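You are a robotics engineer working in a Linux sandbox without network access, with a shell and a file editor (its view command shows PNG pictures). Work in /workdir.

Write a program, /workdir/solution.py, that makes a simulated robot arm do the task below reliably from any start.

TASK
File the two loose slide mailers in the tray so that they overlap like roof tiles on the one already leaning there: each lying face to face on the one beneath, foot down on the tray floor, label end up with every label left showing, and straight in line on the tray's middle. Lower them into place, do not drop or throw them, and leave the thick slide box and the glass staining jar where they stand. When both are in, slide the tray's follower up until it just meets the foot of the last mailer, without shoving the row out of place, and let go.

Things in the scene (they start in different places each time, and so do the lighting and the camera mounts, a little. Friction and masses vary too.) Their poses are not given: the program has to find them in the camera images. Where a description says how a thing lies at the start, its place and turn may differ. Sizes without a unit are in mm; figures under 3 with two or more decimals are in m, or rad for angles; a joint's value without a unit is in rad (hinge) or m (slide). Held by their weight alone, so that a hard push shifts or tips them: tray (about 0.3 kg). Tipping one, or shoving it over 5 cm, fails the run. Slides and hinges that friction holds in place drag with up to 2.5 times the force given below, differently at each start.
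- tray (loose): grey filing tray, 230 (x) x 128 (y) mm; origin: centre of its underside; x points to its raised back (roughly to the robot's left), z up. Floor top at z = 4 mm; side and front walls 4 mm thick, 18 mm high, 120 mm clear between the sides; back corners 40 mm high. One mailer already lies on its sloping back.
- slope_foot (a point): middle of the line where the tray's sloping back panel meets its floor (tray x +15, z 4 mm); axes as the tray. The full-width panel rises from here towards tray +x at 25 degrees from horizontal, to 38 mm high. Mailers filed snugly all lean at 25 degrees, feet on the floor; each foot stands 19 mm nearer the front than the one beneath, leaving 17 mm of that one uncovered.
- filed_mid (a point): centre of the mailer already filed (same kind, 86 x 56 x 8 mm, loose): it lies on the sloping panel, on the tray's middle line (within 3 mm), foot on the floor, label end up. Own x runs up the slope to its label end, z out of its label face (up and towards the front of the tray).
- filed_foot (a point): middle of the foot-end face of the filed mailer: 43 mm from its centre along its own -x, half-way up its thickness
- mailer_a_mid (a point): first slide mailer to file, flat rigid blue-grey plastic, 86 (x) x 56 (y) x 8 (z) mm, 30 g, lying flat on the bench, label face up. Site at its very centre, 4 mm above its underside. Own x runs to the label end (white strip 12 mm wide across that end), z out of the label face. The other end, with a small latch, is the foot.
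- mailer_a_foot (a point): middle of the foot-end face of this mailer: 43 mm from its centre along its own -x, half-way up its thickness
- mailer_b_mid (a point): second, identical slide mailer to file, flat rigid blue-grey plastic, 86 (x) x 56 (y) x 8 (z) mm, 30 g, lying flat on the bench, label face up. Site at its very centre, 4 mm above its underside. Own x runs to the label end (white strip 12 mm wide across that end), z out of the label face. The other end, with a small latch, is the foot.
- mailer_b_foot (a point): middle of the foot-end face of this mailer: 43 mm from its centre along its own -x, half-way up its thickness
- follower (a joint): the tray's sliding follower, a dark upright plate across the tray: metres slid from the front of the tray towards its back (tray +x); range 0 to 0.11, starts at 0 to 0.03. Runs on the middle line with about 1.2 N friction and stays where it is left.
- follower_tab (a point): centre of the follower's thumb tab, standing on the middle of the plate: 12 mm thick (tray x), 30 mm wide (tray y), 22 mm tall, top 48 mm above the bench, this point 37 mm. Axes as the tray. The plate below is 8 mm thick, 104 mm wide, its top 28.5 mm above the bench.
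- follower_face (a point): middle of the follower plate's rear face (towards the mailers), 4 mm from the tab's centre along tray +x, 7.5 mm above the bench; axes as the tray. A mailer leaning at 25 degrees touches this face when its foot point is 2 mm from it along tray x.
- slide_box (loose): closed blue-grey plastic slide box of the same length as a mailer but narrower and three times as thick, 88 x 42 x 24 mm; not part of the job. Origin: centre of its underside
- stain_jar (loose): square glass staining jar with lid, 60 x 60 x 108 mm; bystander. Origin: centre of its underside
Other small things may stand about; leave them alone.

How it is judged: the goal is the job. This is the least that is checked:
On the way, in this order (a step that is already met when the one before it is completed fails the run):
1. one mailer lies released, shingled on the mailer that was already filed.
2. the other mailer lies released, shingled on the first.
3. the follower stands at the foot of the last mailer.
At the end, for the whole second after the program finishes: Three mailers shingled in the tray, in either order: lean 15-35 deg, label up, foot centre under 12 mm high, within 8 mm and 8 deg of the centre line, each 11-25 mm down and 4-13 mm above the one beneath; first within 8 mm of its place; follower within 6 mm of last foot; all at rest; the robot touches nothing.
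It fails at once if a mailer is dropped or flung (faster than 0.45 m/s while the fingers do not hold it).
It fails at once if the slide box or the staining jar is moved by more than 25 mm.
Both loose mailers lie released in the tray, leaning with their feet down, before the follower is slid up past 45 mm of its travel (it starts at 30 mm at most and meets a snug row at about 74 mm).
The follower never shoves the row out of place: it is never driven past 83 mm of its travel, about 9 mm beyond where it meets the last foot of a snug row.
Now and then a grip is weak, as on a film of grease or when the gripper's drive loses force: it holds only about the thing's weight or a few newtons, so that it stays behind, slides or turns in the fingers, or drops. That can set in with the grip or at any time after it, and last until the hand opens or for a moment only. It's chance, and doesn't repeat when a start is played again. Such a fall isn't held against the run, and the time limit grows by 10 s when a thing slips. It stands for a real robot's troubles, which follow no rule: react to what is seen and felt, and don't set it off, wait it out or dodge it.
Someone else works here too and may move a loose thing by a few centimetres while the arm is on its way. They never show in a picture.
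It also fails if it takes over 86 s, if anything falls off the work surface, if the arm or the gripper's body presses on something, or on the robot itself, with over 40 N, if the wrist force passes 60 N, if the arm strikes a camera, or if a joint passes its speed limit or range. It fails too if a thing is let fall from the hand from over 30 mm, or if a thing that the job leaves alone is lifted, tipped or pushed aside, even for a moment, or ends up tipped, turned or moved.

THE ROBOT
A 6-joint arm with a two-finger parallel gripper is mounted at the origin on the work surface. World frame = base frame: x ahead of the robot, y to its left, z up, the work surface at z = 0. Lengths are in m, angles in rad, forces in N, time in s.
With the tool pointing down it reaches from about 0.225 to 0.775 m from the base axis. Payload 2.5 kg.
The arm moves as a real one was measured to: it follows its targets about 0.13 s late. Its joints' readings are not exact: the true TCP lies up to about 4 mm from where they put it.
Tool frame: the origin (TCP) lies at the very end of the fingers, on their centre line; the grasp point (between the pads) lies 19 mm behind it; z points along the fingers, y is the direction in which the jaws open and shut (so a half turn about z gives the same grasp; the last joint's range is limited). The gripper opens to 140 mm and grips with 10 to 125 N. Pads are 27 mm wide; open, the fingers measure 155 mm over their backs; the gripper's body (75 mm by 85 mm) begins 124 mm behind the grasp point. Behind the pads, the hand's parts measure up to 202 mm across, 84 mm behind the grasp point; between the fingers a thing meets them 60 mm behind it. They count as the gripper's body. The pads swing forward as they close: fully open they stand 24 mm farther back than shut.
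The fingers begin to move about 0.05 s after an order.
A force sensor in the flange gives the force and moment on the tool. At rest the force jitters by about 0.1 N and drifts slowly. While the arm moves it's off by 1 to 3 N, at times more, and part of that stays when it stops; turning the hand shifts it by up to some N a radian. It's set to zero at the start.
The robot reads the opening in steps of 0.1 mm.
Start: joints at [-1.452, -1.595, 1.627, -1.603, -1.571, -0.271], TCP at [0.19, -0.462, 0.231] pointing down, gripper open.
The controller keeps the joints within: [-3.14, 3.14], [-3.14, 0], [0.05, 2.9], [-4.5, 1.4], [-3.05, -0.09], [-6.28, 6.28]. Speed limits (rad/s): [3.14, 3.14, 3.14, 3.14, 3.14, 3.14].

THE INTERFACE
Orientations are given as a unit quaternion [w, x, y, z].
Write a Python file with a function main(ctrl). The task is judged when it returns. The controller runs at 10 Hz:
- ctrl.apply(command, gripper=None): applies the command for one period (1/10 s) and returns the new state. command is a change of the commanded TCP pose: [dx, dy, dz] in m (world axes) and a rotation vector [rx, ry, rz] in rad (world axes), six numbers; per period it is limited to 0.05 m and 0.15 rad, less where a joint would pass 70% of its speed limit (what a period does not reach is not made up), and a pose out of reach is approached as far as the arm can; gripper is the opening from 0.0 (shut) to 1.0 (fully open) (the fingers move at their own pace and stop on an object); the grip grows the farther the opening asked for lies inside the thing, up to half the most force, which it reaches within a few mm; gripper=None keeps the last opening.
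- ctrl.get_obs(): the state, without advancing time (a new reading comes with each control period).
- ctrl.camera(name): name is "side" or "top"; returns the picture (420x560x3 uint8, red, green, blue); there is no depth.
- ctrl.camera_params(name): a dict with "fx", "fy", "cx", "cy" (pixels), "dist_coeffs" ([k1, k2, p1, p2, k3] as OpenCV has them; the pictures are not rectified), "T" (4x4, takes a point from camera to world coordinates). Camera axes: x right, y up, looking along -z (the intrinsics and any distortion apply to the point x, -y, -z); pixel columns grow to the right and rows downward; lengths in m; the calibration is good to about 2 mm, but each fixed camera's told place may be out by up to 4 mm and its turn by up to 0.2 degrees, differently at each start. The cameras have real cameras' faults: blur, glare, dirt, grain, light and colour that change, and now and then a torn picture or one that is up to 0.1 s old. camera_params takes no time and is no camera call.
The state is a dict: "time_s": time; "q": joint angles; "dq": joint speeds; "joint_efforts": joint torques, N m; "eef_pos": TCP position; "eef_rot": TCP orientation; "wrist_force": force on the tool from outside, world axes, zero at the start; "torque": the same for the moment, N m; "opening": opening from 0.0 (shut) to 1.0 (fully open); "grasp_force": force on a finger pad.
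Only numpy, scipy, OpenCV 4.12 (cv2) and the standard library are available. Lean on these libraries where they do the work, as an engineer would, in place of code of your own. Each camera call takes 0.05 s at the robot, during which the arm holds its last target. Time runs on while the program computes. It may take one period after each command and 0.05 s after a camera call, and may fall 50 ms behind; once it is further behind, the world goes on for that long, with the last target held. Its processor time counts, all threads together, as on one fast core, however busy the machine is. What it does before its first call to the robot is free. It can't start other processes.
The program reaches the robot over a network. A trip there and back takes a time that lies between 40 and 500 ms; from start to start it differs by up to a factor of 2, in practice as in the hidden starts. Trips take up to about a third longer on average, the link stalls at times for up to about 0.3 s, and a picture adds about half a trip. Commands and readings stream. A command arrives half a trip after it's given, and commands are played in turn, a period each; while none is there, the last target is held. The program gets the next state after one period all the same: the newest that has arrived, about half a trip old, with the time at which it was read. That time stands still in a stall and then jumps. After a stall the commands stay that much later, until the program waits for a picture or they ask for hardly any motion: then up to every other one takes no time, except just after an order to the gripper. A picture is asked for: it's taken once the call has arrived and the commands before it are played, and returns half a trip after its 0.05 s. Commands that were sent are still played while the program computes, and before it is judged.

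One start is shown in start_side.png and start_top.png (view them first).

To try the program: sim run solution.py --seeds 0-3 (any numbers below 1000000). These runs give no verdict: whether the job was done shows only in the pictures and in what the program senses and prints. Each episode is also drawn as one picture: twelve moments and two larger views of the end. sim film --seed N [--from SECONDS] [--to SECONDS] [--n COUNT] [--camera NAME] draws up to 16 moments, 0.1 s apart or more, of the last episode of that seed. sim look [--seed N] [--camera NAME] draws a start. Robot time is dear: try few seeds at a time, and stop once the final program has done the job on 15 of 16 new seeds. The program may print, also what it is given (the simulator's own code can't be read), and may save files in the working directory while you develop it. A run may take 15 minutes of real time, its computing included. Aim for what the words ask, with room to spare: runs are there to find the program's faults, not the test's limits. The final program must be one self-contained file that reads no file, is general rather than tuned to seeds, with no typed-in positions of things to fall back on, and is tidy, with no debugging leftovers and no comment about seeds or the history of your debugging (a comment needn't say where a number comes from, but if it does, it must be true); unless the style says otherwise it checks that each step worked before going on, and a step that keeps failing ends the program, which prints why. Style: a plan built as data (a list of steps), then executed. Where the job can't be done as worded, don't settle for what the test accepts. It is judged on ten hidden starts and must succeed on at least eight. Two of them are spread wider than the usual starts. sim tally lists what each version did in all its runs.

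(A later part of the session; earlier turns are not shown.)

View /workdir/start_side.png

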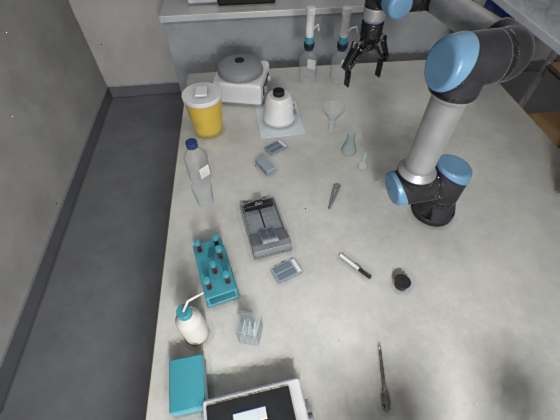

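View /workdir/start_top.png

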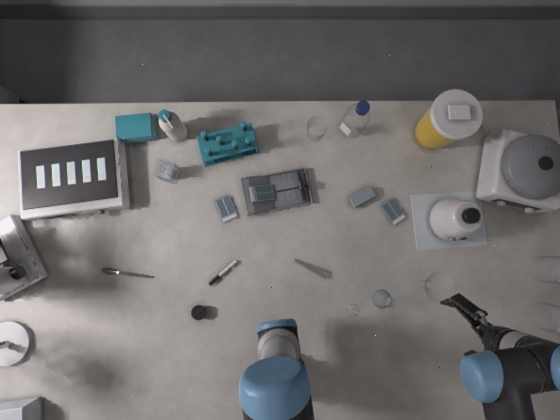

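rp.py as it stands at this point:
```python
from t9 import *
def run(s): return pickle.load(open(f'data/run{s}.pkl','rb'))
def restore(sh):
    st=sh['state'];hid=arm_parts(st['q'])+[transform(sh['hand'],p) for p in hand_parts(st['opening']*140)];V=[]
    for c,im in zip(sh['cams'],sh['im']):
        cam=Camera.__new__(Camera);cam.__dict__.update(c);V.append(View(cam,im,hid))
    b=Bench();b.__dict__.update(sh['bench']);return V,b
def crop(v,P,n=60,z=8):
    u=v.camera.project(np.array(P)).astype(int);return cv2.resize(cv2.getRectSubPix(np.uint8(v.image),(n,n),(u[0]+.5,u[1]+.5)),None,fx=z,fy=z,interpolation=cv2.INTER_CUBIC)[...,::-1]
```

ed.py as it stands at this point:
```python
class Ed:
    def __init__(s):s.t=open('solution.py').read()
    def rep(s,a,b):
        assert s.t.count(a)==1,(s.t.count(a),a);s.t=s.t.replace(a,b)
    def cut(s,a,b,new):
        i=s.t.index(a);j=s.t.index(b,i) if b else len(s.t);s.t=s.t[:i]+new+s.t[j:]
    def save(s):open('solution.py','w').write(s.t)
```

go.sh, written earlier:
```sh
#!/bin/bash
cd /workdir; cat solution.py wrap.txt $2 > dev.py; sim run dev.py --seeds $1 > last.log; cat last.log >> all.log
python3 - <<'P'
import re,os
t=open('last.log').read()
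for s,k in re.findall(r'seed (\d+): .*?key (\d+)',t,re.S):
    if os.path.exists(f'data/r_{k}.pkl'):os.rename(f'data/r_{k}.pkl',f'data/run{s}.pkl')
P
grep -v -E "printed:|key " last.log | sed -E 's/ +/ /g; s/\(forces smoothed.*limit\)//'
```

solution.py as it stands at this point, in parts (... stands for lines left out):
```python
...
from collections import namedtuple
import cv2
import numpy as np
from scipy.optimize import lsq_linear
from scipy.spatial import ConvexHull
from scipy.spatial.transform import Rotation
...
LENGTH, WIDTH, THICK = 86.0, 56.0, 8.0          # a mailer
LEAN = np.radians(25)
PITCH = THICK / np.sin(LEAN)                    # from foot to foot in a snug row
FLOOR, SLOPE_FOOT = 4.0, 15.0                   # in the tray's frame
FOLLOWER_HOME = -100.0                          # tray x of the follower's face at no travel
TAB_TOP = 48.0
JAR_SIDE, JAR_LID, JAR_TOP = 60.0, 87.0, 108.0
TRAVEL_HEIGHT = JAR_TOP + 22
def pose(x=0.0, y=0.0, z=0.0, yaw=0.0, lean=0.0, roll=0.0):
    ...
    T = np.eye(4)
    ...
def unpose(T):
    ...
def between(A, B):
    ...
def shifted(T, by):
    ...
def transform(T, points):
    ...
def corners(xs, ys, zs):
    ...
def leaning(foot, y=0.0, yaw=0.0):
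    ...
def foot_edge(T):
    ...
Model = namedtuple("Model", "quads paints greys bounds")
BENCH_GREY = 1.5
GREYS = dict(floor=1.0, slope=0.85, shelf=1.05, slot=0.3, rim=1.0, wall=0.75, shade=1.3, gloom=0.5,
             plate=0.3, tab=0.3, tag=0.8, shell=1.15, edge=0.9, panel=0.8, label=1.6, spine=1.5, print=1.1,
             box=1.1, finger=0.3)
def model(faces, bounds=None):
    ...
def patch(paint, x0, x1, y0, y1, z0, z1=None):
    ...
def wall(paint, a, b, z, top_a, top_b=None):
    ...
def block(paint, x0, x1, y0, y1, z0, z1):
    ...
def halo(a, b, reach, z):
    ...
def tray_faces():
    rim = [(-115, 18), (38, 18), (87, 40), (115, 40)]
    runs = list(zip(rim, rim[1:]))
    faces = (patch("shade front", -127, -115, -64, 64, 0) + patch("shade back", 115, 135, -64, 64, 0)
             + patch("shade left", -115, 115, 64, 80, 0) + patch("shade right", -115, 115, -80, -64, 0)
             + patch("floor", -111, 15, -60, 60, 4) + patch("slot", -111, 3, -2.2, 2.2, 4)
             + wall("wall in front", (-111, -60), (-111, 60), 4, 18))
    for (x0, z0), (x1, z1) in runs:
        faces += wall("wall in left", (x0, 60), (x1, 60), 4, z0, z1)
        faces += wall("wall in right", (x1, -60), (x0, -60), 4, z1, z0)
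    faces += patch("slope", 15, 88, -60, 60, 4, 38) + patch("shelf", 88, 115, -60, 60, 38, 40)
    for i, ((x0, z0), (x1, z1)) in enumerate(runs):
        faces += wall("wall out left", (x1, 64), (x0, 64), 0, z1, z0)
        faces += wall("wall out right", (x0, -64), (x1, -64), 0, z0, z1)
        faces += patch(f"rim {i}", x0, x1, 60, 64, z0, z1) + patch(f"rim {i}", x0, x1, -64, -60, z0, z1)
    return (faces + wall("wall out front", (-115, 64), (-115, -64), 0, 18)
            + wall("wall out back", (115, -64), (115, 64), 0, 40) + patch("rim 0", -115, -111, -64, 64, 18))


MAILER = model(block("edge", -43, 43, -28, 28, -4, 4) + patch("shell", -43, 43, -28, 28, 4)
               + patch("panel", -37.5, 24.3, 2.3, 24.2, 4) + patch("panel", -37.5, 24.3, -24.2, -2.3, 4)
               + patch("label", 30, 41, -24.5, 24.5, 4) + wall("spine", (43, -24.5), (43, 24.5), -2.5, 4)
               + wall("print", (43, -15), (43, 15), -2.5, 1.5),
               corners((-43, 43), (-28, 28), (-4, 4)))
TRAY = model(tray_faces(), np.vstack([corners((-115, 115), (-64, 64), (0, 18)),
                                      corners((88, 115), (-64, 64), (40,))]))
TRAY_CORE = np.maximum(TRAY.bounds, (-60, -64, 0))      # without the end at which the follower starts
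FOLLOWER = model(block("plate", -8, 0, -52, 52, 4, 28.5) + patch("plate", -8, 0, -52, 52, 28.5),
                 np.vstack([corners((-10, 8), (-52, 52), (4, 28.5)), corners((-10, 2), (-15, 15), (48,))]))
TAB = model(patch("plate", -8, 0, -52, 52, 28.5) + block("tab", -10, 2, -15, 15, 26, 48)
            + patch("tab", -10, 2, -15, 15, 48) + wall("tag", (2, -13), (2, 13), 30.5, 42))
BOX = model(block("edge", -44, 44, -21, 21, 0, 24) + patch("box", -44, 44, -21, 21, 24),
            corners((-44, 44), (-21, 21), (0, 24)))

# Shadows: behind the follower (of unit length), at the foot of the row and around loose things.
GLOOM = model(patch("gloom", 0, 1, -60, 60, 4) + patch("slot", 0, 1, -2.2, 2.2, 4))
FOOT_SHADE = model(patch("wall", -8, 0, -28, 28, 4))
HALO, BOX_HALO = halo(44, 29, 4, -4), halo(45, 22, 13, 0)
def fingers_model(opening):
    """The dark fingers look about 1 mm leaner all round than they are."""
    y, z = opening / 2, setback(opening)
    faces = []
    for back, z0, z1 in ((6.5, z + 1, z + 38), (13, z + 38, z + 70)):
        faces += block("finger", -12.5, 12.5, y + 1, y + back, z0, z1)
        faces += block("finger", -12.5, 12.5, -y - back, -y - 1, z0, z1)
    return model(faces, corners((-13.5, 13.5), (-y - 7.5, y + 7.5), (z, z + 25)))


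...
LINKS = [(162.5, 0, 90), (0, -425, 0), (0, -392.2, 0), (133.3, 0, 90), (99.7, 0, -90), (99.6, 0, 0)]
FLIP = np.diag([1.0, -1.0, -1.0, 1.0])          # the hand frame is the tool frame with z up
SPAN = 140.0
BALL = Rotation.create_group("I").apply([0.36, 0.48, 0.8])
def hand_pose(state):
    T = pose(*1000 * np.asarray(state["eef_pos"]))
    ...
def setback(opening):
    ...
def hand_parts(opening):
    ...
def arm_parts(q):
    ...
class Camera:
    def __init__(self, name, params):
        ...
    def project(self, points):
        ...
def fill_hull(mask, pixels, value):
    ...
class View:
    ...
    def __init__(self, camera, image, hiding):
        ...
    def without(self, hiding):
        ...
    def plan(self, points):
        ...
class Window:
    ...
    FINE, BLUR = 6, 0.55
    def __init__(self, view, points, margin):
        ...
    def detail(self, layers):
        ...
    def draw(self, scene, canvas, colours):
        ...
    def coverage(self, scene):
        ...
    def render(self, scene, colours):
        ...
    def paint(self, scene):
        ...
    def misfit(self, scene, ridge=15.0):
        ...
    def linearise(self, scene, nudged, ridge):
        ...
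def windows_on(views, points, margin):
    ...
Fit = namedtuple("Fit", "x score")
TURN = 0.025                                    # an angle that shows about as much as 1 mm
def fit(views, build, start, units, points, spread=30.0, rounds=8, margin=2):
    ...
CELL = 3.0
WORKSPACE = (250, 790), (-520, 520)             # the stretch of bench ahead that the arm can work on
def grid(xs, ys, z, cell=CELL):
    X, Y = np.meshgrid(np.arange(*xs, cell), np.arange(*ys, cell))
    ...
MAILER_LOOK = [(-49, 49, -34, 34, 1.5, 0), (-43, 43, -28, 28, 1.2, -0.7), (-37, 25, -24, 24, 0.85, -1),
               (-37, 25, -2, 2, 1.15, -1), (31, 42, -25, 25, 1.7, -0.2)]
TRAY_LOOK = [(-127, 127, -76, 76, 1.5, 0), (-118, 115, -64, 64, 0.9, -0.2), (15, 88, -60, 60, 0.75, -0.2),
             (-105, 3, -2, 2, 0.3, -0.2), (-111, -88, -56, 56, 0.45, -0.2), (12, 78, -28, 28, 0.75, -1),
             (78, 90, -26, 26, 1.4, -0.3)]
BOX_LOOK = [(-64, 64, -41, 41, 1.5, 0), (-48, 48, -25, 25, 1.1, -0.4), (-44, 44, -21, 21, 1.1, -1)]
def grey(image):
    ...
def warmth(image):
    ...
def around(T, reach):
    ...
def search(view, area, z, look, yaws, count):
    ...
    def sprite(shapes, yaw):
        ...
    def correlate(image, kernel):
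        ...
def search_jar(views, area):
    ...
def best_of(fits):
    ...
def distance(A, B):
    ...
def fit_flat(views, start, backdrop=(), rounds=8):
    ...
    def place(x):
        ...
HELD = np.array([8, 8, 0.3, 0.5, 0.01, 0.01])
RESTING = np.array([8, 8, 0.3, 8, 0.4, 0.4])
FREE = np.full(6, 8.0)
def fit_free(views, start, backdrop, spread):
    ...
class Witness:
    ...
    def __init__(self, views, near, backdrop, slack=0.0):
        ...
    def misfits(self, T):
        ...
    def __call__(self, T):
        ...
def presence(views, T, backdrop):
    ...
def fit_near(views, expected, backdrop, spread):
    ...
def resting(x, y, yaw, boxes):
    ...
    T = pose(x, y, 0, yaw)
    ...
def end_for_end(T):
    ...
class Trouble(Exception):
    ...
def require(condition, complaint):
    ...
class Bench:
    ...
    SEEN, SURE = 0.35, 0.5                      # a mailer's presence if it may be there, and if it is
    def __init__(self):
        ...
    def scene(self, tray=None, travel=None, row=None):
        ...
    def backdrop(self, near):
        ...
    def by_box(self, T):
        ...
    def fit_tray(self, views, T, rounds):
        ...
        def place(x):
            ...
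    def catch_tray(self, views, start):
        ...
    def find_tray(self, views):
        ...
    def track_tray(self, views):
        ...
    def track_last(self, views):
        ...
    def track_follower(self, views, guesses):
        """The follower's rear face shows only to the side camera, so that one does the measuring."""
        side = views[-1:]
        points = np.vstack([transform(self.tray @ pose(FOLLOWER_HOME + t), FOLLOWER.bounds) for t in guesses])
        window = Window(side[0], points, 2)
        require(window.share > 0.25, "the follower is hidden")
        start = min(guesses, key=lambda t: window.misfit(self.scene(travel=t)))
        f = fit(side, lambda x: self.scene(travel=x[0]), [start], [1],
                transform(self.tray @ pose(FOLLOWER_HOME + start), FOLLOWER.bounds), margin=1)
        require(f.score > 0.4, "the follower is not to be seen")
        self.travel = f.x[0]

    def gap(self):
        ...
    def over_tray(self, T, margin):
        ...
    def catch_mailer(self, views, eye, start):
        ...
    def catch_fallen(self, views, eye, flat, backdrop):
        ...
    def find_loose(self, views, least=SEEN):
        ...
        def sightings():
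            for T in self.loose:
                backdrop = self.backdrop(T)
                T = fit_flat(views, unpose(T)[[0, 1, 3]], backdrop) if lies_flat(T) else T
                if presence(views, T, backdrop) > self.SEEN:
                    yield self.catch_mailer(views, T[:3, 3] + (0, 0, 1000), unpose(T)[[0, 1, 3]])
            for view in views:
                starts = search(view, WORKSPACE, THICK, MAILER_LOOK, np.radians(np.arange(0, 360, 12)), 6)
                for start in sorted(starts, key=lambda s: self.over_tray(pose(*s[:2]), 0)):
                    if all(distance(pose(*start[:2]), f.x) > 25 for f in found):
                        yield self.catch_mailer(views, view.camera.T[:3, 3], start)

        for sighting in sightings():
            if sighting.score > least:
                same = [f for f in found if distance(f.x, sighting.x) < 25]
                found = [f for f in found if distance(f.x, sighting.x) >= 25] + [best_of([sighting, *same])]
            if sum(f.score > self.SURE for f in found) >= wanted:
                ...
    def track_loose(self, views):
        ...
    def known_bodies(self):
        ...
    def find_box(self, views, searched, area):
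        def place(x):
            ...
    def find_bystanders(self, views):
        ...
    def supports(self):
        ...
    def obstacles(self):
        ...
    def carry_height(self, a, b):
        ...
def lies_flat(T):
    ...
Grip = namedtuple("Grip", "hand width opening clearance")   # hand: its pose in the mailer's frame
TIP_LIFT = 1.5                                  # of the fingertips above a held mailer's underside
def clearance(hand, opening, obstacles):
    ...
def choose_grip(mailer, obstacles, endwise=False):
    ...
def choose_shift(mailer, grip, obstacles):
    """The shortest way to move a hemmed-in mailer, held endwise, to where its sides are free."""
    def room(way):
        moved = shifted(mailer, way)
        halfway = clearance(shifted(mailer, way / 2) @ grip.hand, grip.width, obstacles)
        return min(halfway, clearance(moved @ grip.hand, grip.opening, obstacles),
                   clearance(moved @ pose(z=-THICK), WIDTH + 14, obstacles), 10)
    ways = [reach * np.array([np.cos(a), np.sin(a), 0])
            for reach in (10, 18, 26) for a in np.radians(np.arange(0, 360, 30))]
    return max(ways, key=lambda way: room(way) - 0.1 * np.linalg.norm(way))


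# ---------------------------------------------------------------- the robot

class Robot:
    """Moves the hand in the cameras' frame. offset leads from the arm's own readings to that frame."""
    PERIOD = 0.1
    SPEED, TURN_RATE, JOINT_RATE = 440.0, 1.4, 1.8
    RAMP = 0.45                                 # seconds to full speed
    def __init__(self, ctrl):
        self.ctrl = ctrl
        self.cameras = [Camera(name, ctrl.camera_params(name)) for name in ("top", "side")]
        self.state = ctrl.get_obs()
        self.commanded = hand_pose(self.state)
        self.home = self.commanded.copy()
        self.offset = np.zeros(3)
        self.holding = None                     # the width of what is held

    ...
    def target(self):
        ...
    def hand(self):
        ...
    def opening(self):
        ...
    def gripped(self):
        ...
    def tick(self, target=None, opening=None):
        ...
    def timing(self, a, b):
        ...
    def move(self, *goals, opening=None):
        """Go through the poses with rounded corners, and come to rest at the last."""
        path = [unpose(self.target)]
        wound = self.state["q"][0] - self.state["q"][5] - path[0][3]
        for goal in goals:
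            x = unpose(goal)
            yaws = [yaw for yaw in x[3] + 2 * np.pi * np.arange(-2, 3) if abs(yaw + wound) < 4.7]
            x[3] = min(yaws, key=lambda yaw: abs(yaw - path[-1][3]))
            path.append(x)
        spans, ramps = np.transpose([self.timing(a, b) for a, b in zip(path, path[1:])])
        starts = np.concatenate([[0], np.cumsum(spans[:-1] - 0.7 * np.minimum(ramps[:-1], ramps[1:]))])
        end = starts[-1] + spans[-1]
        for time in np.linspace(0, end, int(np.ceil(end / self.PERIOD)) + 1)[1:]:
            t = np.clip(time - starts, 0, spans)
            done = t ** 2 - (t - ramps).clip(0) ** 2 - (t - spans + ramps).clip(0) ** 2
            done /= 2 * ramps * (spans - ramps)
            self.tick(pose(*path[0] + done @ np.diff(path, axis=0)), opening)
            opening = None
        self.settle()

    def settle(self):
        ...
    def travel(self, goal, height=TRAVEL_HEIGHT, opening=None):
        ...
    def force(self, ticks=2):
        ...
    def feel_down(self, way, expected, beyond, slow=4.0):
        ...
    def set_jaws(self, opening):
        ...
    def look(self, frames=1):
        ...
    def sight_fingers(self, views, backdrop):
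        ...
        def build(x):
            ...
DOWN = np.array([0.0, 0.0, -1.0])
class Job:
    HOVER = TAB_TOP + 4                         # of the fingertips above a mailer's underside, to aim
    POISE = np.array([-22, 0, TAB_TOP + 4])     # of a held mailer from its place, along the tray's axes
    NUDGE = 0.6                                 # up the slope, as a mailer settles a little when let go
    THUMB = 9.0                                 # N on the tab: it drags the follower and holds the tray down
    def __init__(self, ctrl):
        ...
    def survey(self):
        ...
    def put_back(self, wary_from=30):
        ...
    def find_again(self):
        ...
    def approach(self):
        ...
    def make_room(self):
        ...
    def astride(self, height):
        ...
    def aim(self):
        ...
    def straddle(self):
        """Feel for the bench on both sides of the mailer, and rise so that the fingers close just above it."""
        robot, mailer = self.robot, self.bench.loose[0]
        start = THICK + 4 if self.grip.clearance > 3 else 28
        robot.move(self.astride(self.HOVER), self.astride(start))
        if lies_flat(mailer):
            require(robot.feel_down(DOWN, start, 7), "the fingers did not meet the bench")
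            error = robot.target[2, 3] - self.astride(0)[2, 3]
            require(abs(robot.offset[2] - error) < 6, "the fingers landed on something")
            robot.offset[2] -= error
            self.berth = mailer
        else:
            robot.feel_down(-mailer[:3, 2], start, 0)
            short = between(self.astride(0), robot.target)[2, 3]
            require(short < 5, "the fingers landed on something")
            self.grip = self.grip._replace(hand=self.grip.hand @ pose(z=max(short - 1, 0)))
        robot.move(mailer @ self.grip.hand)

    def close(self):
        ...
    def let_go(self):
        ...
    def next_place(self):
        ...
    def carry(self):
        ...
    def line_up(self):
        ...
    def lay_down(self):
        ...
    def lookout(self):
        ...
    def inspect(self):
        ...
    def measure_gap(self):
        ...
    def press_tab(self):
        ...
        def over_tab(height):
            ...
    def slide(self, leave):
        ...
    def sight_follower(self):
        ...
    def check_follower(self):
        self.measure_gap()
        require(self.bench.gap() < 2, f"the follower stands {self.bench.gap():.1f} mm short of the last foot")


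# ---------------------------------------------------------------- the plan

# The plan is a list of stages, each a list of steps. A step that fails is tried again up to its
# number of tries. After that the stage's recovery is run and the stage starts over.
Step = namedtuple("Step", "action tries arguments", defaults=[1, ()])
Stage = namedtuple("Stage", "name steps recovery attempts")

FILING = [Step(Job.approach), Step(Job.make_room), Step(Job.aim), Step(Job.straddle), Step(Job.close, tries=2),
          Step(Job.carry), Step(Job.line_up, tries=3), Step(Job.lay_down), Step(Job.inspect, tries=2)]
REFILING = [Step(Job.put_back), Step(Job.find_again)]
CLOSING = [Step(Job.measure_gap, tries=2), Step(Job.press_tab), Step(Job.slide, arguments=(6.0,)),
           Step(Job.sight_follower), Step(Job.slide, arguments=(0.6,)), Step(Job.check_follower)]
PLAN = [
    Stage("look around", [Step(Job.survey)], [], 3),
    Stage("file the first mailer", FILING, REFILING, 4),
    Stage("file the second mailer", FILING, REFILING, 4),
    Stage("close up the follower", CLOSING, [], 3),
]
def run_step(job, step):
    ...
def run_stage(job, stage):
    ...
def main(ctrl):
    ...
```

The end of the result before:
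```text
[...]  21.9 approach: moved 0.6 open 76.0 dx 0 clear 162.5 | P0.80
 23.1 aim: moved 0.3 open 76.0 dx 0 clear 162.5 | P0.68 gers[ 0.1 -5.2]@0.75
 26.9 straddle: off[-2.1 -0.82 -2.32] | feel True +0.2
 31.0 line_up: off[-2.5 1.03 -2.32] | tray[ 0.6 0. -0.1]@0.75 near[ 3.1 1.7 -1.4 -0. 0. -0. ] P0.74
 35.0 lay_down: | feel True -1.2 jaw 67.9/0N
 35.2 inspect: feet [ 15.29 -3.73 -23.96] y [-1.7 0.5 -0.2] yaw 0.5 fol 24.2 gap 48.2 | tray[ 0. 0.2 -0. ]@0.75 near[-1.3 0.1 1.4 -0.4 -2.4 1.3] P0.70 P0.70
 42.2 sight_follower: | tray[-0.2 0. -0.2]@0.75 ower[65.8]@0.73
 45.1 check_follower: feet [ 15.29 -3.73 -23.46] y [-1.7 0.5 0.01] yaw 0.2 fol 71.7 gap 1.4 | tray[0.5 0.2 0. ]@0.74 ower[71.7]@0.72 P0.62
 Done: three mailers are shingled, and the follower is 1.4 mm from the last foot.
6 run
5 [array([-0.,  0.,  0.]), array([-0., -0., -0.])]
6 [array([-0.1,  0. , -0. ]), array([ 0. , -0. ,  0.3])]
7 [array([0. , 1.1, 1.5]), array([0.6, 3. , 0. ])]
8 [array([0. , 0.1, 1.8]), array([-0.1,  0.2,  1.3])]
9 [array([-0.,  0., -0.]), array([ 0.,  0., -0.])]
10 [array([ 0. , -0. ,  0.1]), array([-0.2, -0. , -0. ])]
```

```bash
cd /workdir; mkdir -p keep; for s in 1 2 3 4 122 132 7 8 5 6 9 10 116; do cp data/run$s.pkl keep/; done; cat > t11.py <<'E'
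from rp import *
C=[1,2,3,4,122,132,7,8];N=[5,6,9,10,116]
D=[restore(pickle.load(open(f'keep/run{s}.pkl','rb'))['shots'][-1]) for s in C+N]
for V,b in D:b.track_tray(V);b.track_last(V);b.track_follower(V,np.arange(60,90,4))
CAST=lambda L:model(patch('gloom',-8-L,-4,-52,52,4)+patch('slot',-8-L,-4,-2.2,2.2,4))
def var(name,cams,pts,extra=None,margin=1):
    g=[]
    for V,b in D:
        def sc(x):
            s=b.scene(travel=x[0])
            if extra:s[2:2]=[(m,s[3][1]) for m in extra]
            return s
        f=fit([V[i] for i in cams],sc,[b.travel],[1],transform(b.tray@pose(FOLLOWER_HOME+b.travel),pts),margin=margin,rounds=12);g.append(b.gap()+b.travel-f.x[0])
    g=np.array(g);print('%-14s'%name,g[:8].round(1),'mean %.2f sd %.2f'%(g[:8].mean(),g[:8].std()),g[8:].round(1))
low=corners((0,9),(-52,52),(4,14));AO=model(patch('floor',0,8,-52,52,4))
if __name__=='__main__':
  var('side',[1],FOLLOWER.bounds);var('top',[0],FOLLOWER.bounds);var('both',[0,1],FOLLOWER.bounds)
  var('side low',[1],low);var('both low',[0,1],low);var('top rear',[0],corners((-2,9),(-52,52),(4,28)));var('side low AO',[1],low,[AO])
  var('side cast',[1],FOLLOWER.bounds,[CAST(35)]);var('both cast',[0,1],FOLLOWER.bounds,[CAST(35)]);var('tab',[1],corners((-10,2),(-16,16),(28,48)))
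  ims=[]
  for i in (0,4,6,7):
    V,b=D[i]
    for v in V:ims+=show(v,b.scene(),transform(b.tray@pose(FOLLOWER_HOME+b.travel),corners((-15,45),(-55,55),(4,40))),52,9,2)
  cv2.imwrite('z1.png',vis.tile(ims,4))
E
python3 t11.py
```

View /workdir/z1.png

```text
side           [-1.4  1.4  0.2  0.7  1.7  0.7  1.7  2.6] mean 0.94 sd 1.13 [1.1 1.  0.8 1.4 0.7]
top            [-0.5  3.8 -0.3  2.5  2.   1.3  2.6  1.7] mean 1.63 sd 1.36 [1.6 2.8 3.6 1.3 1. ]
both           [-1.1  2.3 -0.1  1.   1.8  0.8  2.1  2.3] mean 1.14 sd 1.17 [1.2 1.7 1.2 1.4 0.9]
side low       [1.3 1.4 0.5 0.3 2.  1.2 2.  2.3] mean 1.38 sd 0.67 [1.5 1.2 1.5 1.8 1.6]
both low       [0.7 2.2 0.1 1.  1.9 1.1 2.2 2.1] mean 1.41 sd 0.73 [1.5 1.8 1.8 1.5 1.5]
top rear       [-1.7  4.  -0.3  2.6  1.9  0.9  2.3  1.8] mean 1.44 sd 1.68 [ 1.6  3.8  3.7  1.5 -0.1]
side low AO    [1.6 1.8 0.6 0.5 2.1 1.3 2.  2.6] mean 1.54 sd 0.69 [1.4 1.4 2.  2.1 1.6]
side cast      [-1.4  1.2  0.1  0.7  1.7  0.8  1.7  2.5] mean 0.90 sd 1.11 [1.2 1.1 0.9 1.4 0.9]
both cast      [-1.1  1.9 -0.1  1.1  1.8  0.8  2.1  2.3] mean 1.11 sd 1.10 [1.3 1.7 1.2 1.4 1. ]
tab            [-1.4  1.3  0.5  1.   1.8  0.7  1.8  2.8] mean 1.07 sd 1.15 [1.1 1.4 1.  1.4 1.1]
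```

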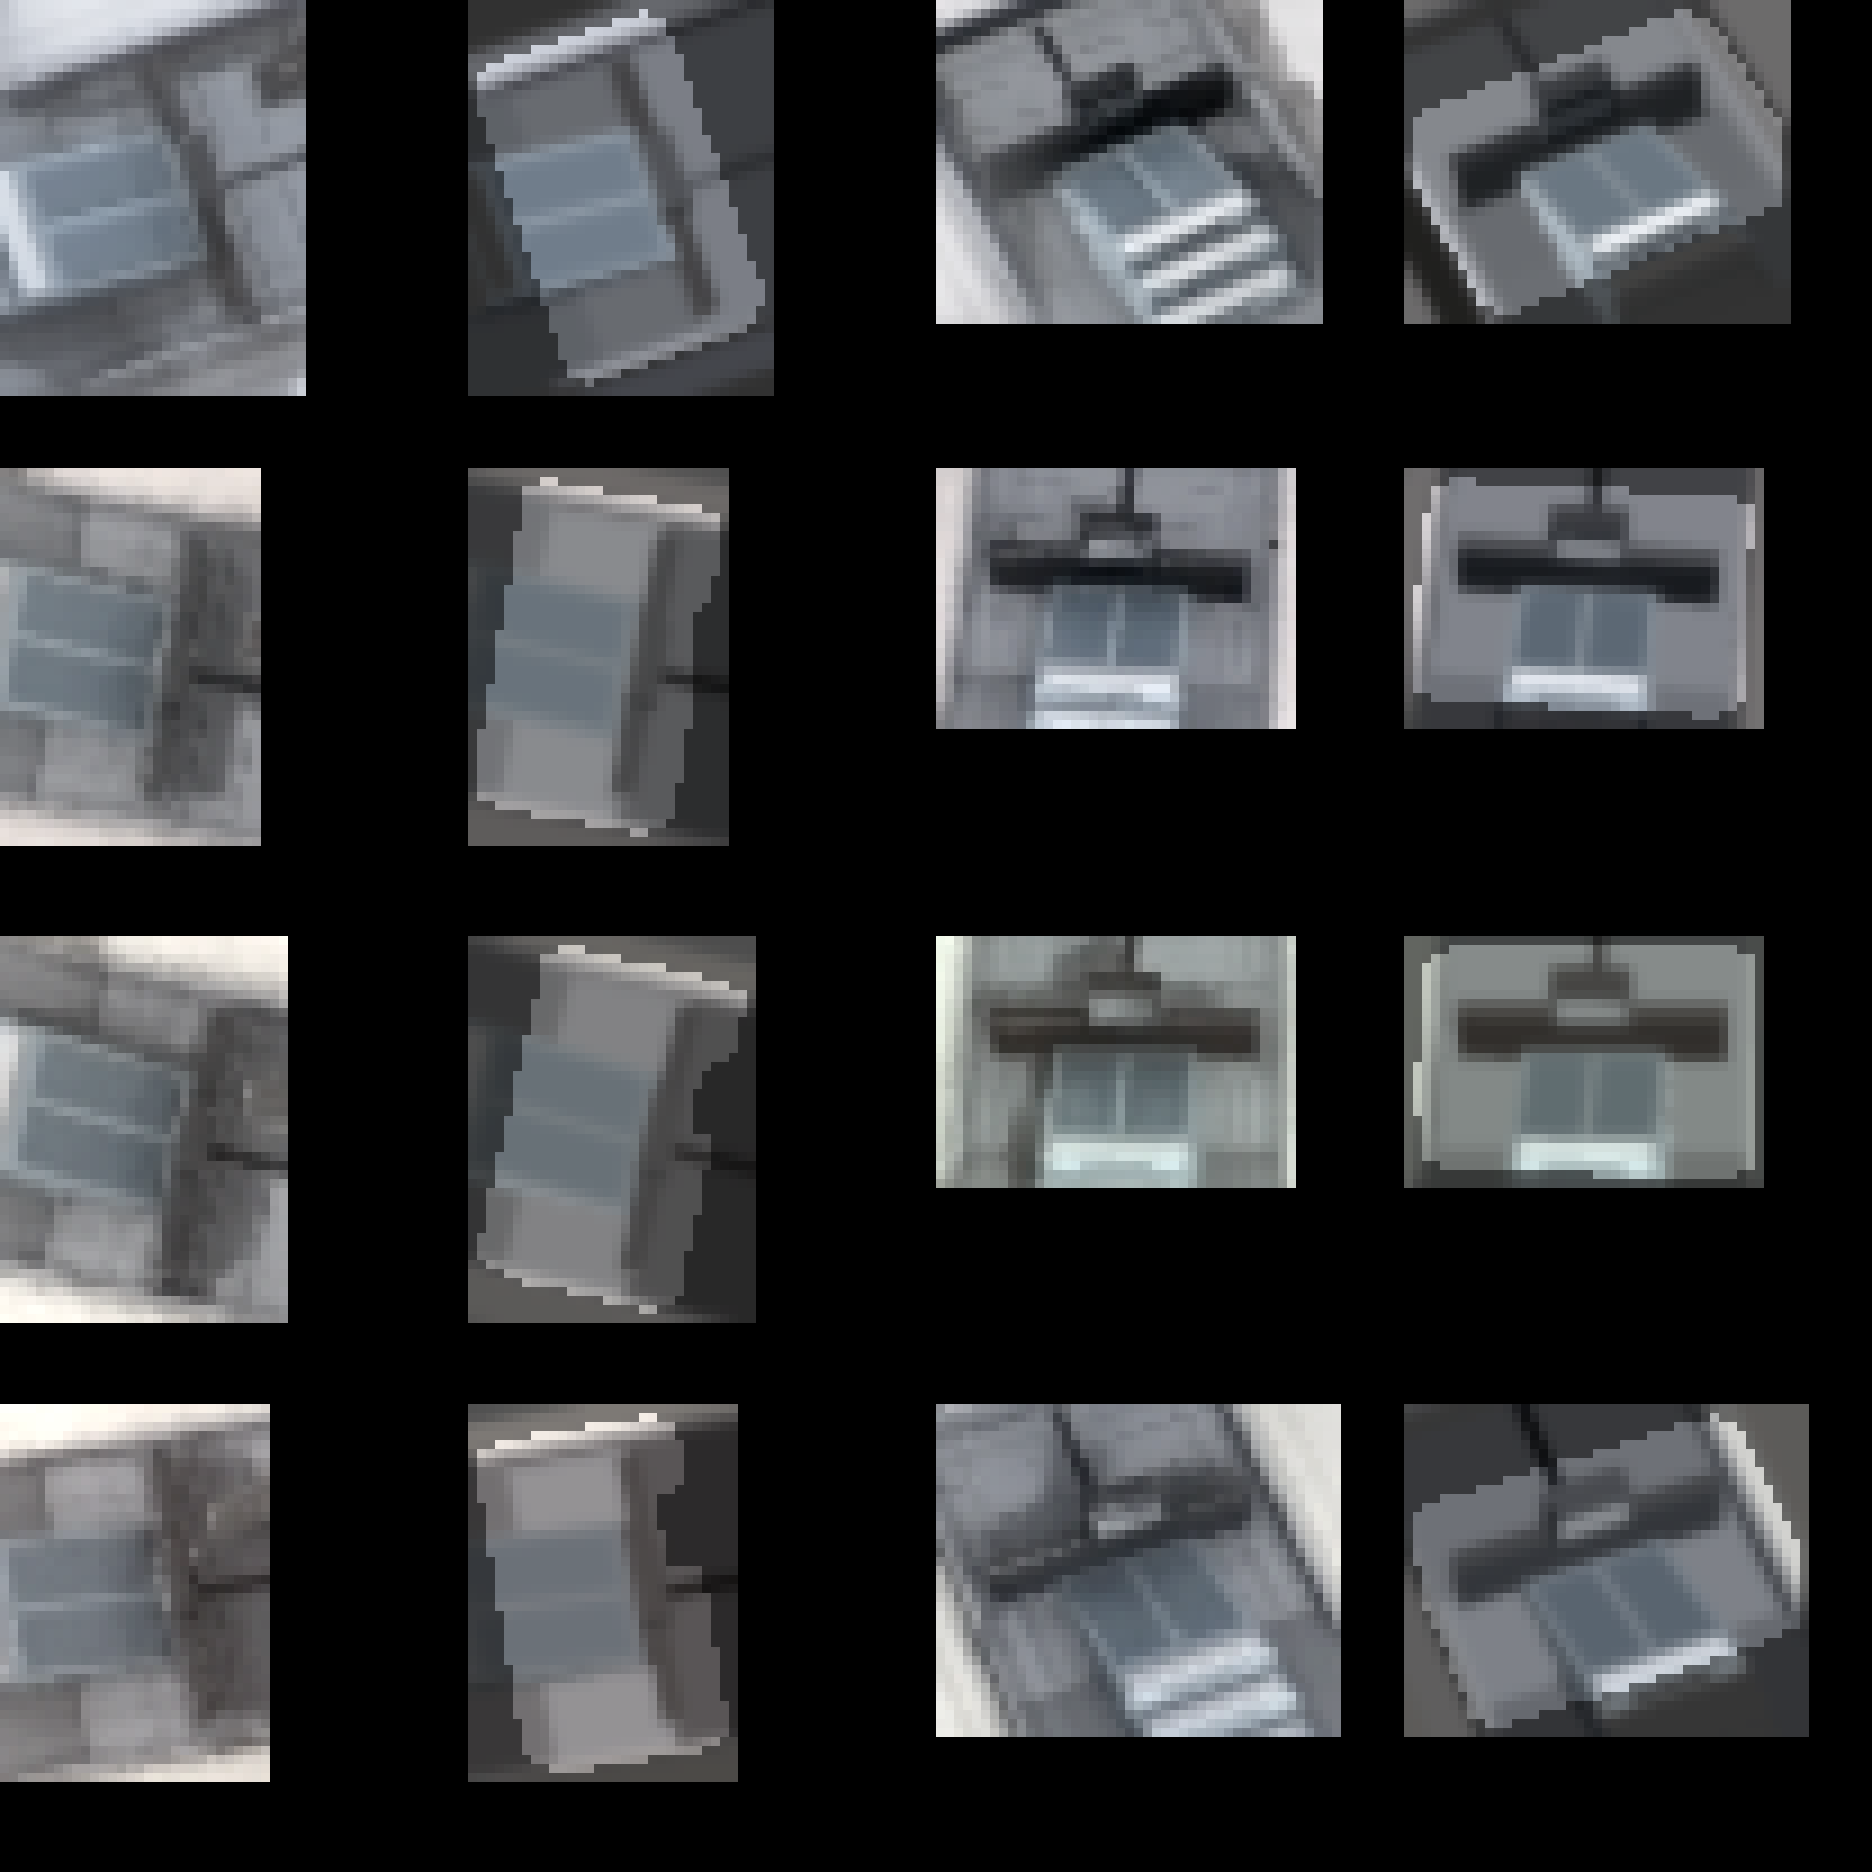

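```bash
cd /workdir; python3 - <<'E'
from ed import *
e=Ed()
e.rep('''"""The follower's rear face shows only to the side camera, so that one does the measuring."""''','''"""Find the follower in the side view, and measure it at its lower edge, which shadows spoil least."""''')
e.rep('pose(FOLLOWER_HOME + start), FOLLOWER.bounds)','pose(FOLLOWER_HOME + start), FOLLOWER_EDGE)')
e.rep('self.travel = f.x[0]','self.travel = f.x[0] + EDGE_SHORTFALL')
e.rep('TAB = model(','FOLLOWER_EDGE = corners((0, 9), (-52, 52), (4, 14))\nEDGE_SHORTFALL = 1.4                            # the gap that still shows when the follower touches a foot\nTAB = model(')
e.rep('arguments=(0.6,)','arguments=(0.0,)');e.rep('self.bench.gap() < 2,','self.bench.gap() < 2.5,')
e.rep('self.offset = np.zeros(3)','self.offset = np.array([0, 0, -self.SAG])')
e.rep('    RAMP = 0.45 ','    SAG = 2.5                                   # the fingertips tend to lie this much lower than read\n    RAMP = 0.45 ')
e.rep('abs(robot.offset[2] - error) < 6','abs(robot.offset[2] + robot.SAG - error) < 6')
e.rep('(6.5, z + 1, z + 38)','(6.5, z + 2, z + 38)');e.rep('look about 1 mm leaner all round than they are','look a little leaner and shorter than they are')
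e.rep('''            yaws = [yaw for yaw in x[3] + 2 * np.pi * np.arange(-2, 3) if abs(yaw + wound) < 4.7]
            x[3] = min(yaws, key=''','''            yaws = x[3] + 2 * np.pi * np.arange(-2, 3)
            last_joint = np.arctan2(x[1], x[0]) - 0.4 - wound - yaws     # roughly
            x[3] = min(yaws[np.abs(last_joint) < 5.5], key=''')
e.rep('sum(f.score > self.SURE for f in found)','sum(f.score > 1.1 * self.SURE for f in found)')
e.save()
E
cat > drop.txt <<'E'

_D = {'n': 0, 'done': False}
_t2, _tr = Robot.tick, Robot.travel
def travel(self, goal, *a, **k):
    if _L['step'] == 'carry':
        _D['n'] += 1; _D['goal'] = goal
        if 'r' not in _D:
            g = np.random.default_rng(int(abs(self.cameras[0].T[0, 0]) * 1e7)); _D['r'] = g.uniform(5, 170); _D['k'] = g.integers(1, 3)
    return _tr(self, goal, *a, **k)
def tick2(self, target=None, opening=None):
    if _L['step'] == 'carry' and _D['n'] == _D['k']:
        if _D['done'] == 1: opening = 52; _D['done'] = 2
        elif not _D['done'] and distance(self.hand, _D['goal']) < _D['r']: opening = 60; _D['done'] = 1; print('INJECT drop at', round(_D['r']))
    _t2(self, target, opening)
Robot.tick, Robot.travel = tick2, travel
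E
cat > tight.txt <<'E'

_ob = Bench.obstacles
Bench.obstacles = lambda s: _ob(s) + [(s.jar @ pose(z=JAR_TOP), 50, 50)]
E
F='carry: \||press_tab|close: \| jaw 53.5|drawn|measure_gap:|sight_foll'; ./go.sh 132 tight.txt | grep -v -E "$F";  ./go.sh 11-14 drop.txt | grep -v -E "$F"
```

```text
seed 132: ran (42.91 s, 1.69 s of it while the program computed)
 peaks : {'wrist_N': 10.58, 'joint_speed': 0.58}
 0.5 survey: tray[571.5 87.2 105.2] foot[15.2 1. ] fol 27.7 [ 552.2 -353.6 4. -152. -0. 0. ] [588.7 365.5 4. 80.4 -0. 0. ] | ower[26.3]@0.89 tray[-0.6 0.1 -0. ]@0.80
 3.9 approach: moved 0.2 open 76.0 dx 0 clear 81.0 | P0.84
 5.1 aim: moved 0.7 open 76.0 dx 0 clear 81.0 | P0.85 gers[-1.4 0.9]@0.95
 8.9 straddle: off[-1.36 0.92 -2.67] | feel True -0.2
 12.9 line_up: off[-1.66 0.55 -2.67] | tray[ 0.3 -0.4 0.1]@0.77 near[-0.4 0.8 0.5 0.1 -0. 0. ] P0.80
 16.6 lay_down: | feel True -1.3 jaw 67.9/0N
 16.8 inspect: feet [15.2 -3.45] y [ 0.95 -0.03] yaw -0.0 fol 27.7 gap 65.5 | tray[-0.5 0.4 -0. ]@0.79 near[ 0.4 0.1 1.2 -0.5 -1.3 1.7] P0.73 P0.73
 19.0 approach: moved 0.9 open 66.0 dx -28 clear 5.1 | P0.78
 20.1 aim: moved 0.0 open 66.0 dx -28 clear 5.1 | P0.78 gers[ 0.7 -1.5]@0.88
 23.9 straddle: off[-0.93 -0.95 -2.64] | feel True +0.0
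 27.3 line_up: off[-1.53 0.04 -2.64] | tray[ 0.7 -0. -0.1]@0.78 near[ 2.1 0.6 -0.9 0.1 0. 0. ] P0.77
 31.1 lay_down: | feel True -0.9 jaw 67.9/0N
 31.4 inspect: feet [ 15.2 -3.45 -22.38] y [ 0.95 -0.03 0.22] yaw -0.7 fol 27.7 gap 46.2 | tray[-0.1 -0. 0.1]@0.80 near[ 0.7 0.1 1.8 -0.3 -1.6 -0.5] P0.74 P0.74
 41.4 check_follower: feet [ 15.2 -3.45 -22.68] y [ 0.95 -0.03 0.29] yaw -0.7 fol 73.7 gap -0.1 | tray[ 0.3 0.1 -0. ]@0.79 ower[72.3]@0.89 P0.66
 Done: three mailers are shingled, and the follower is -0.1 mm from the last foot.
1 run
seed 11: ran (58.11 s, 3.42 s of it while the program computed)
 peaks : {'wrist_N': 11.78, 'joint_speed': 0.56}
 0.5 survey: tray[474.6 -40.4 71.3] foot[15.17 1.91] fol 3.5 [ 552.6 -397.3 4. -93.8 -0. 0. ] [ 375. -443.9 4. -138.5 -0. 0. ] | ower[2.1]@0.93 tray[-0.3 -0.2 -0.1]@0.85
 4.4 approach: moved 0.4 open 76.0 dx 0 clear 110.8 | P0.80
 5.6 aim: moved 0.2 open 76.0 dx 0 clear 110.8 | P0.84 gers[-2.7 -0. ]@0.92
 9.5 straddle: off[-2.7 -0.01 -2.49] | feel True +0.0
 INJECT drop at 34
 13.2 s, carry: the mailer slipped out of the fingers
 14.7 find_again: tray[474.5 -40.3 71.1] foot[15.17 1.91] fol 3.5 [ 552.6 -397.3 4. -93.7 -0. 0. ] [477.6 -33.7 20.5 70.6 16.4 0.3] | tray[ 0.1 0.1 -0.2]@0.63
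 16.7 approach: moved 0.0 open 76.0 dx 0 clear 11.7 | P0.88
 18.0 aim: moved 0.0 open 76.0 dx 0 clear 11.7 | P0.80 gers[-0.7 -1.4]@0.82
 21.8 straddle: off[-3.38 -1.37 -2.49] | feel False -0.5
 24.2 line_up: off[-3.39 -0.99 -2.49] | tray[ 0.1 0.2 -0. ]@0.85 near[ 0.7 0.3 -0.3 0.1 0. 0.1] P0.69
 28.0 lay_down: | feel True -1.0 jaw 67.9/0N
 28.3 inspect: feet [15.17 -3.74] y [2.04 0.46] yaw 0.4 fol 3.5 gap 89.1 | tray[-0.6 -0.3 0.1]@0.86 near[ 2.4 0.8 1.6 -0.2 -2. 1.5] P0.65 P0.65
 32.1 approach: moved 0.9 open 76.0 dx 0 clear 211.8 | P0.87
 33.3 aim: moved 0.5 open 76.0 dx 0 clear 211.8 | P0.88 gers[ 0.6 -0. ]@0.93
 37.1 straddle: off[-2.82 -1.02 -2.71] | feel True -0.2
 41.8 line_up: off[-2.95 -0.89 -2.71] | tray[ 0.5 0.1 -0.1]@0.84 near[ 0.2 0.3 0. 0.1 -0. 0.1] P0.68
 45.6 lay_down: | feel True -0.8 jaw 67.9/0N
 45.9 inspect: feet [ 15.17 -3.74 -23.47] y [2.04 0.46 0.61] yaw -0.3 fol 3.5 gap 69.5 | tray[ 0.3 -0.1 0.1]@0.82 near[ 0.4 0.7 1.7 -0. -0.2 -1.3] P0.67 P0.67
 56.6 check_follower: feet [ 15.17 -3.74 -22.89] y [2.04 0.46 0.49] yaw -0.1 fol 72.8 gap 0.8 | tray[-0.4 0.2 -0. ]@0.78 ower[71.4]@0.88 P0.58
 Done: three mailers are shingled, and the follower is 0.8 mm from the last foot.
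seed 12: ran (55.91 s, 3.45 s of it while the program computed)
 peaks : {'wrist_N': 19.05, 'joint_speed': 0.56}
 0.4 survey: tray[466.8 171.9 77.1] foot[15.11 -1.02] fol 3.0 [ 420.3 -255.7 4. 178.6 -0. 0. ] [ 469.5 403.9 4. -124.5 -0. 0. ] | ower[1.6]@0.89 tray[-0.4 0.5 0. ]@0.70
 4.2 approach: moved 2.2 open 76.0 dx 0 clear 177.2 | P0.79
 5.4 aim: moved 0.9 open 76.0 dx 0 clear 177.2 | P0.84 gers[-0.2 1.5]@0.93
 9.1 straddle: off[-0.25 1.53 -2.17] | feel True +0.3
 INJECT drop at 40
 12.4 s, carry: the mailer slipped out of the fingers
 13.8 find_again: tray[466.3 171.9 76.8] foot[15.11 -1.02] fol 3.0 [469.3 180.9 20.7 76.5 16.6 0. ] [ 469.4 403.9 4. -124.5 -0. 0. ] | tray[-0.1 0.2 -0.1]@0.48
 16.9 approach: moved 0.0 open 76.0 dx 0 clear 13.1 | P0.70
 18.1 aim: moved 0.0 open 76.0 dx 0 clear 13.1 | P0.77 gers[-1.7 -1.7]@0.58
 21.6 straddle: off[-0.25 1.53 -2.17] | feel False -0.5
 24.0 line_up: off[-0.77 2.07 -2.17] | tray[ 0.3 0.3 -0. ]@0.71 near[ 0.8 1.3 -0.2 -0. 0. -0. ] P0.70
 27.8 lay_down: | feel True -1.0 jaw 67.9/0N
 28.1 inspect: feet [15.11 -3.34] y [-1.21 0.31] yaw -0.6 fol 3.0 gap 90.0 | tray[-0.1 -0.6 0.5]@0.70 near[ 0.4 0.3 1.1 -0.3 -1.5 0.4] P0.72 P0.72
 31.3 approach: moved 0.3 open 76.0 dx 0 clear 75.5 | P0.58
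 32.4 aim: moved 0.3 open 76.0 dx 0 clear 75.5 | P0.54 gers[ 0.2 -2.7]@0.72
 35.9 straddle: off[-0.59 -0.64 -2.49] | feel True -0.3
 40.3 line_up: off[-1.05 0.51 -2.49] | tray[ 0.5 0.2 -0.3]@0.71 near[ 1.9 1.4 -0.8 -0.2 -0. -0.1] P0.71
 43.9 lay_down: | feel True -1.3 jaw 67.9/0N
 44.1 inspect: feet [ 15.11 -3.34 -22.94] y [-1.21 0.31 0.26] yaw -0.9 fol 3.0 gap 70.2 | tray[-0. -0.2 0.2]@0.71 near[-0.3 0.3 1.7 -0.6 -1.1 0.4] P0.70 P0.70
 54.5 check_follower: feet [ 15.11 -3.34 -23.17] y [-1.21 0.31 0.5 ] yaw -0.4 fol 72.9 gap 0.4 | tray[-0.1 0.1 -0.1]@0.76 ower[71.5]@0.74 P0.64
 Done: three mailers are shingled, and the follower is 0.4 mm from the last foot.
seed 13: ran (84.13 s, 5.56 s of it while the program computed)
 peaks : {'wrist_N': 11.09, 'joint_speed': 0.53}; upsets: ['mailer_a was moved 32 mm at 2.0 s']
 0.4 survey: tray[594.7 89.6 80.7] foot[14.53 2.33] fol -0.6 [ 404.3 -339.3 4. -80.9 -0. 0. ] [ 635.1 -337.7 4. -99. -0. 0. ] | ower[-2.]@0.95 tray[-0.4 -0.1 -0.1]@0.75
 3.3 approach: moved 32.0 open 76.0 dx 0 clear 153.5 | P0.47 P0.90 P0.19 P0.90 P0.19
 4.7 aim: moved 0.0 open 76.0 dx 0 clear 153.5 | P0.86 gers[-2.9 -0. ]@0.86
 8.4 straddle: off[-2.89 -0.04 -2.41] | feel True +0.1
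 12.8 line_up: off[-2.45 1.11 -2.41] | tray[ 0.1 0.4 -0.2]@0.74 near[ 2.2 -0.5 -1. 0. 0. 0. ] P0.71
 16.8 lay_down: | feel True -0.4 jaw 67.9/0N
 17.1 inspect: feet [14.53 -4.64] y [1.8 0.48] yaw 0.0 fol -0.6 gap 92.6 | tray[-0.2 -0.3 0.1]@0.75 near[-0.7 0.6 0.7 -0.3 -1.5 1.3] P0.68 P0.68
 20.6 approach: moved 0.8 open 76.0 dx 0 clear 285.8 | P0.82
 22.0 aim: moved 0.4 open 76.0 dx 0 clear 285.8 | P0.80 gers[ 0.4 -0.1]@0.94
 25.8 straddle: off[-2.06 1.01 -2.88] | feel True -0.5
 INJECT drop at 144
 29.3 s, carry: the mailer slipped out of the fingers
 30.9 find_again: tray[594.6 89.7 80.5] foot[14.53 2.33] fol -0.6 [601.2 -6.9 43.5 72.1 -34.2 24.1] | tray[ 0.3 0.1 -0. ]@0.67
 35.1 approach: moved 0.0 open 76.0 dx -21 clear 9.3 | P0.57
 36.5 aim: moved 0.0 open 76.0 dx -21 clear 9.3 | P0.63 gers[ 1. -2.4]@0.72
 40.1 straddle: off[-1.02 -1.41 -2.88] | feel False -2.9
 40.9 close: | jaw 54.0/53N
 43.6 s, line_up: the mailer has turned in the fingers
 44.1 s, line_up: the mailer has turned in the fingers
 44.7 s, line_up: the mailer has turned in the fingers
 44.7 line_up: off[-1.02 -1.41 -2.88] | tray[ 0.1 0.1 -0.1]@0.73 near[ 7. -2.6 -3.3 -3.5 0. -1.6] P0.45 tray[ 0. -0. 0.]@0.72 near[ 6.9 -2.7 -3.3 -3.2 0. -1.5] P0.43 tray[ 0. 0. -0.]@0.72 near[ 7. -2.6 -3.3 -3.4 0. -1.6] P0.44
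 51.1 put_back: | feel True -13.7 jaw 67.9/0N
 54.9 find_again: tray[594.7 89.7 80.6] foot[14.53 2.33] fol -0.6 [ 628.5 -337.2 4. -105. -0. 0. ] | tray[-0.2 -0.2 0.2]@0.74
 58.3 approach: moved 1.0 open 76.0 dx 0 clear 280.2 | P0.82
 59.4 aim: moved 0.5 open 76.0 dx 0 clear 280.2 | P0.82 gers[-1.3 1.3]@0.95
 63.0 straddle: off[-2.35 -0.1 -2.92] | feel True -0.0
 67.9 line_up: off[-2.22 1.16 -2.92] | tray[ 0. 0.3 -0.2]@0.75 near[ 2.4 0.1 -1. 0.2 0. 0.1] P0.66
 71.9 lay_down: | feel True -0.2 jaw 67.9/0N
 72.1 inspect: feet [ 14.53 -4.64 -24.54] y [1.8 0.48 0.37] yaw 0.2 fol -0.6 gap 72.6 | tray[ 0. -0.1 0.1]@0.75 near[-1.4 0.5 1.2 0. -2. 0.7] P0.68 P0.68
 82.5 check_follower: feet [ 14.53 -4.64 -24.28] y [1.8 0.48 0.21] yaw 0.6 fol 71.7 gap 0.3 | tray[ 0.3 -0.1 0. ]@0.75 ower[70.3]@0.83 P0.64
 Done: three mailers are shingled, and the follower is 0.3 mm from the last foot.
seed 14: ran (53.72 s, 2.52 s of it while the program computed)
 peaks : {'wrist_N': 13.0, 'joint_speed': 0.69}
 0.4 survey: tray[475.7 -77. 104.4] foot[15.32 1.36] fol 21.1 [564.2 274.9 4. 30.4 -0. 0. ] [ 677.4 -219.8 4. -5.1 -0. 0. ] | ower[19.7]@0.93 tray[-0.8 0.5 -0. ]@0.80
 4.1 approach: moved 0.7 open 76.0 dx 0 clear 101.0 | P0.86
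 5.2 aim: moved 0.3 open 76.0 dx 0 clear 101.0 | P0.81 gers[-2.7 2.5]@0.84
 8.7 straddle: off[-2.72 2.53 -2.81] | feel True -0.3
 INJECT drop at 145
 11.2 s, carry: the mailer slipped out of the fingers
 12.9 find_again: tray[475.8 -77. 104.4] foot[15.32 1.36] fol 21.1 [564.2 274.8 4. 30.6 -0. 0. ] [ 561.3 -118.5 22.1 72.3 -16.5 14.5] | tray[-0.1 -0.1 0. ]@0.67
 14.9 approach: moved 0.0 open 76.0 dx 0 clear 14.4 | P0.77
 16.2 aim: moved 0.0 open 76.0 dx 0 clear 14.4 | P0.72 gers[-0.4 -2.2]@0.90
 19.6 straddle: off[-3.08 0.36 -2.81] | feel False -0.9
 22.6 line_up: off[-3.29 1.48 -2.81] | tray[ 0.2 -0.3 0.2]@0.79 near[ 2. -0.2 -1.2 -0.3 0. -0.1] P0.74
 26.6 lay_down: | feel True -0.4 jaw 67.9/0N
 26.9 inspect: feet [15.32 -2.84] y [0.71 0.06] yaw -0.5 fol 21.1 gap 72.5 | tray[-0.4 0.4 -0.2]@0.78 near[-0.2 0. 0. -0.2 -1.3 0.3] P0.70 P0.70
 29.4 approach: moved 0.1 open 76.0 dx 0 clear 62.9 | P0.89
 30.5 aim: moved 0.2 open 76.0 dx 0 clear 62.9 | P0.90 gers[-0.1 -2.1]@0.96
 34.2 straddle: off[-3.43 -0.57 -2.52] | feel True +0.3
 38.2 line_up: off[-3.63 0.96 -2.52] | tray[ 0.5 -0.3 0.2]@0.78 near[ 2.7 -0.4 -1.5 0. -0. 0. ] P0.72
 42.0 lay_down: | feel True -0.7 jaw 67.9/0N
 42.3 inspect: feet [ 15.32 -2.84 -22.27] y [ 0.71 0.06 -0.21] yaw -0.1 fol 21.1 gap 53.2 | tray[-0. 0.2 -0.1]@0.78 near[-1.2 -0.2 0.5 -0.1 -0.9 -0.1] P0.68 P0.68
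 52.2 check_follower: feet [ 15.32 -2.84 -22.4 ] y [ 0.71 0.06 -0.11] yaw -0.0 fol 74.4 gap -0.2 | tray[ 0.1 0. -0.1]@0.78 ower[73.]@0.86 P0.57
 Done: three mailers are shingled, and the follower is -0.2 mm from the last foot.
4 run
```

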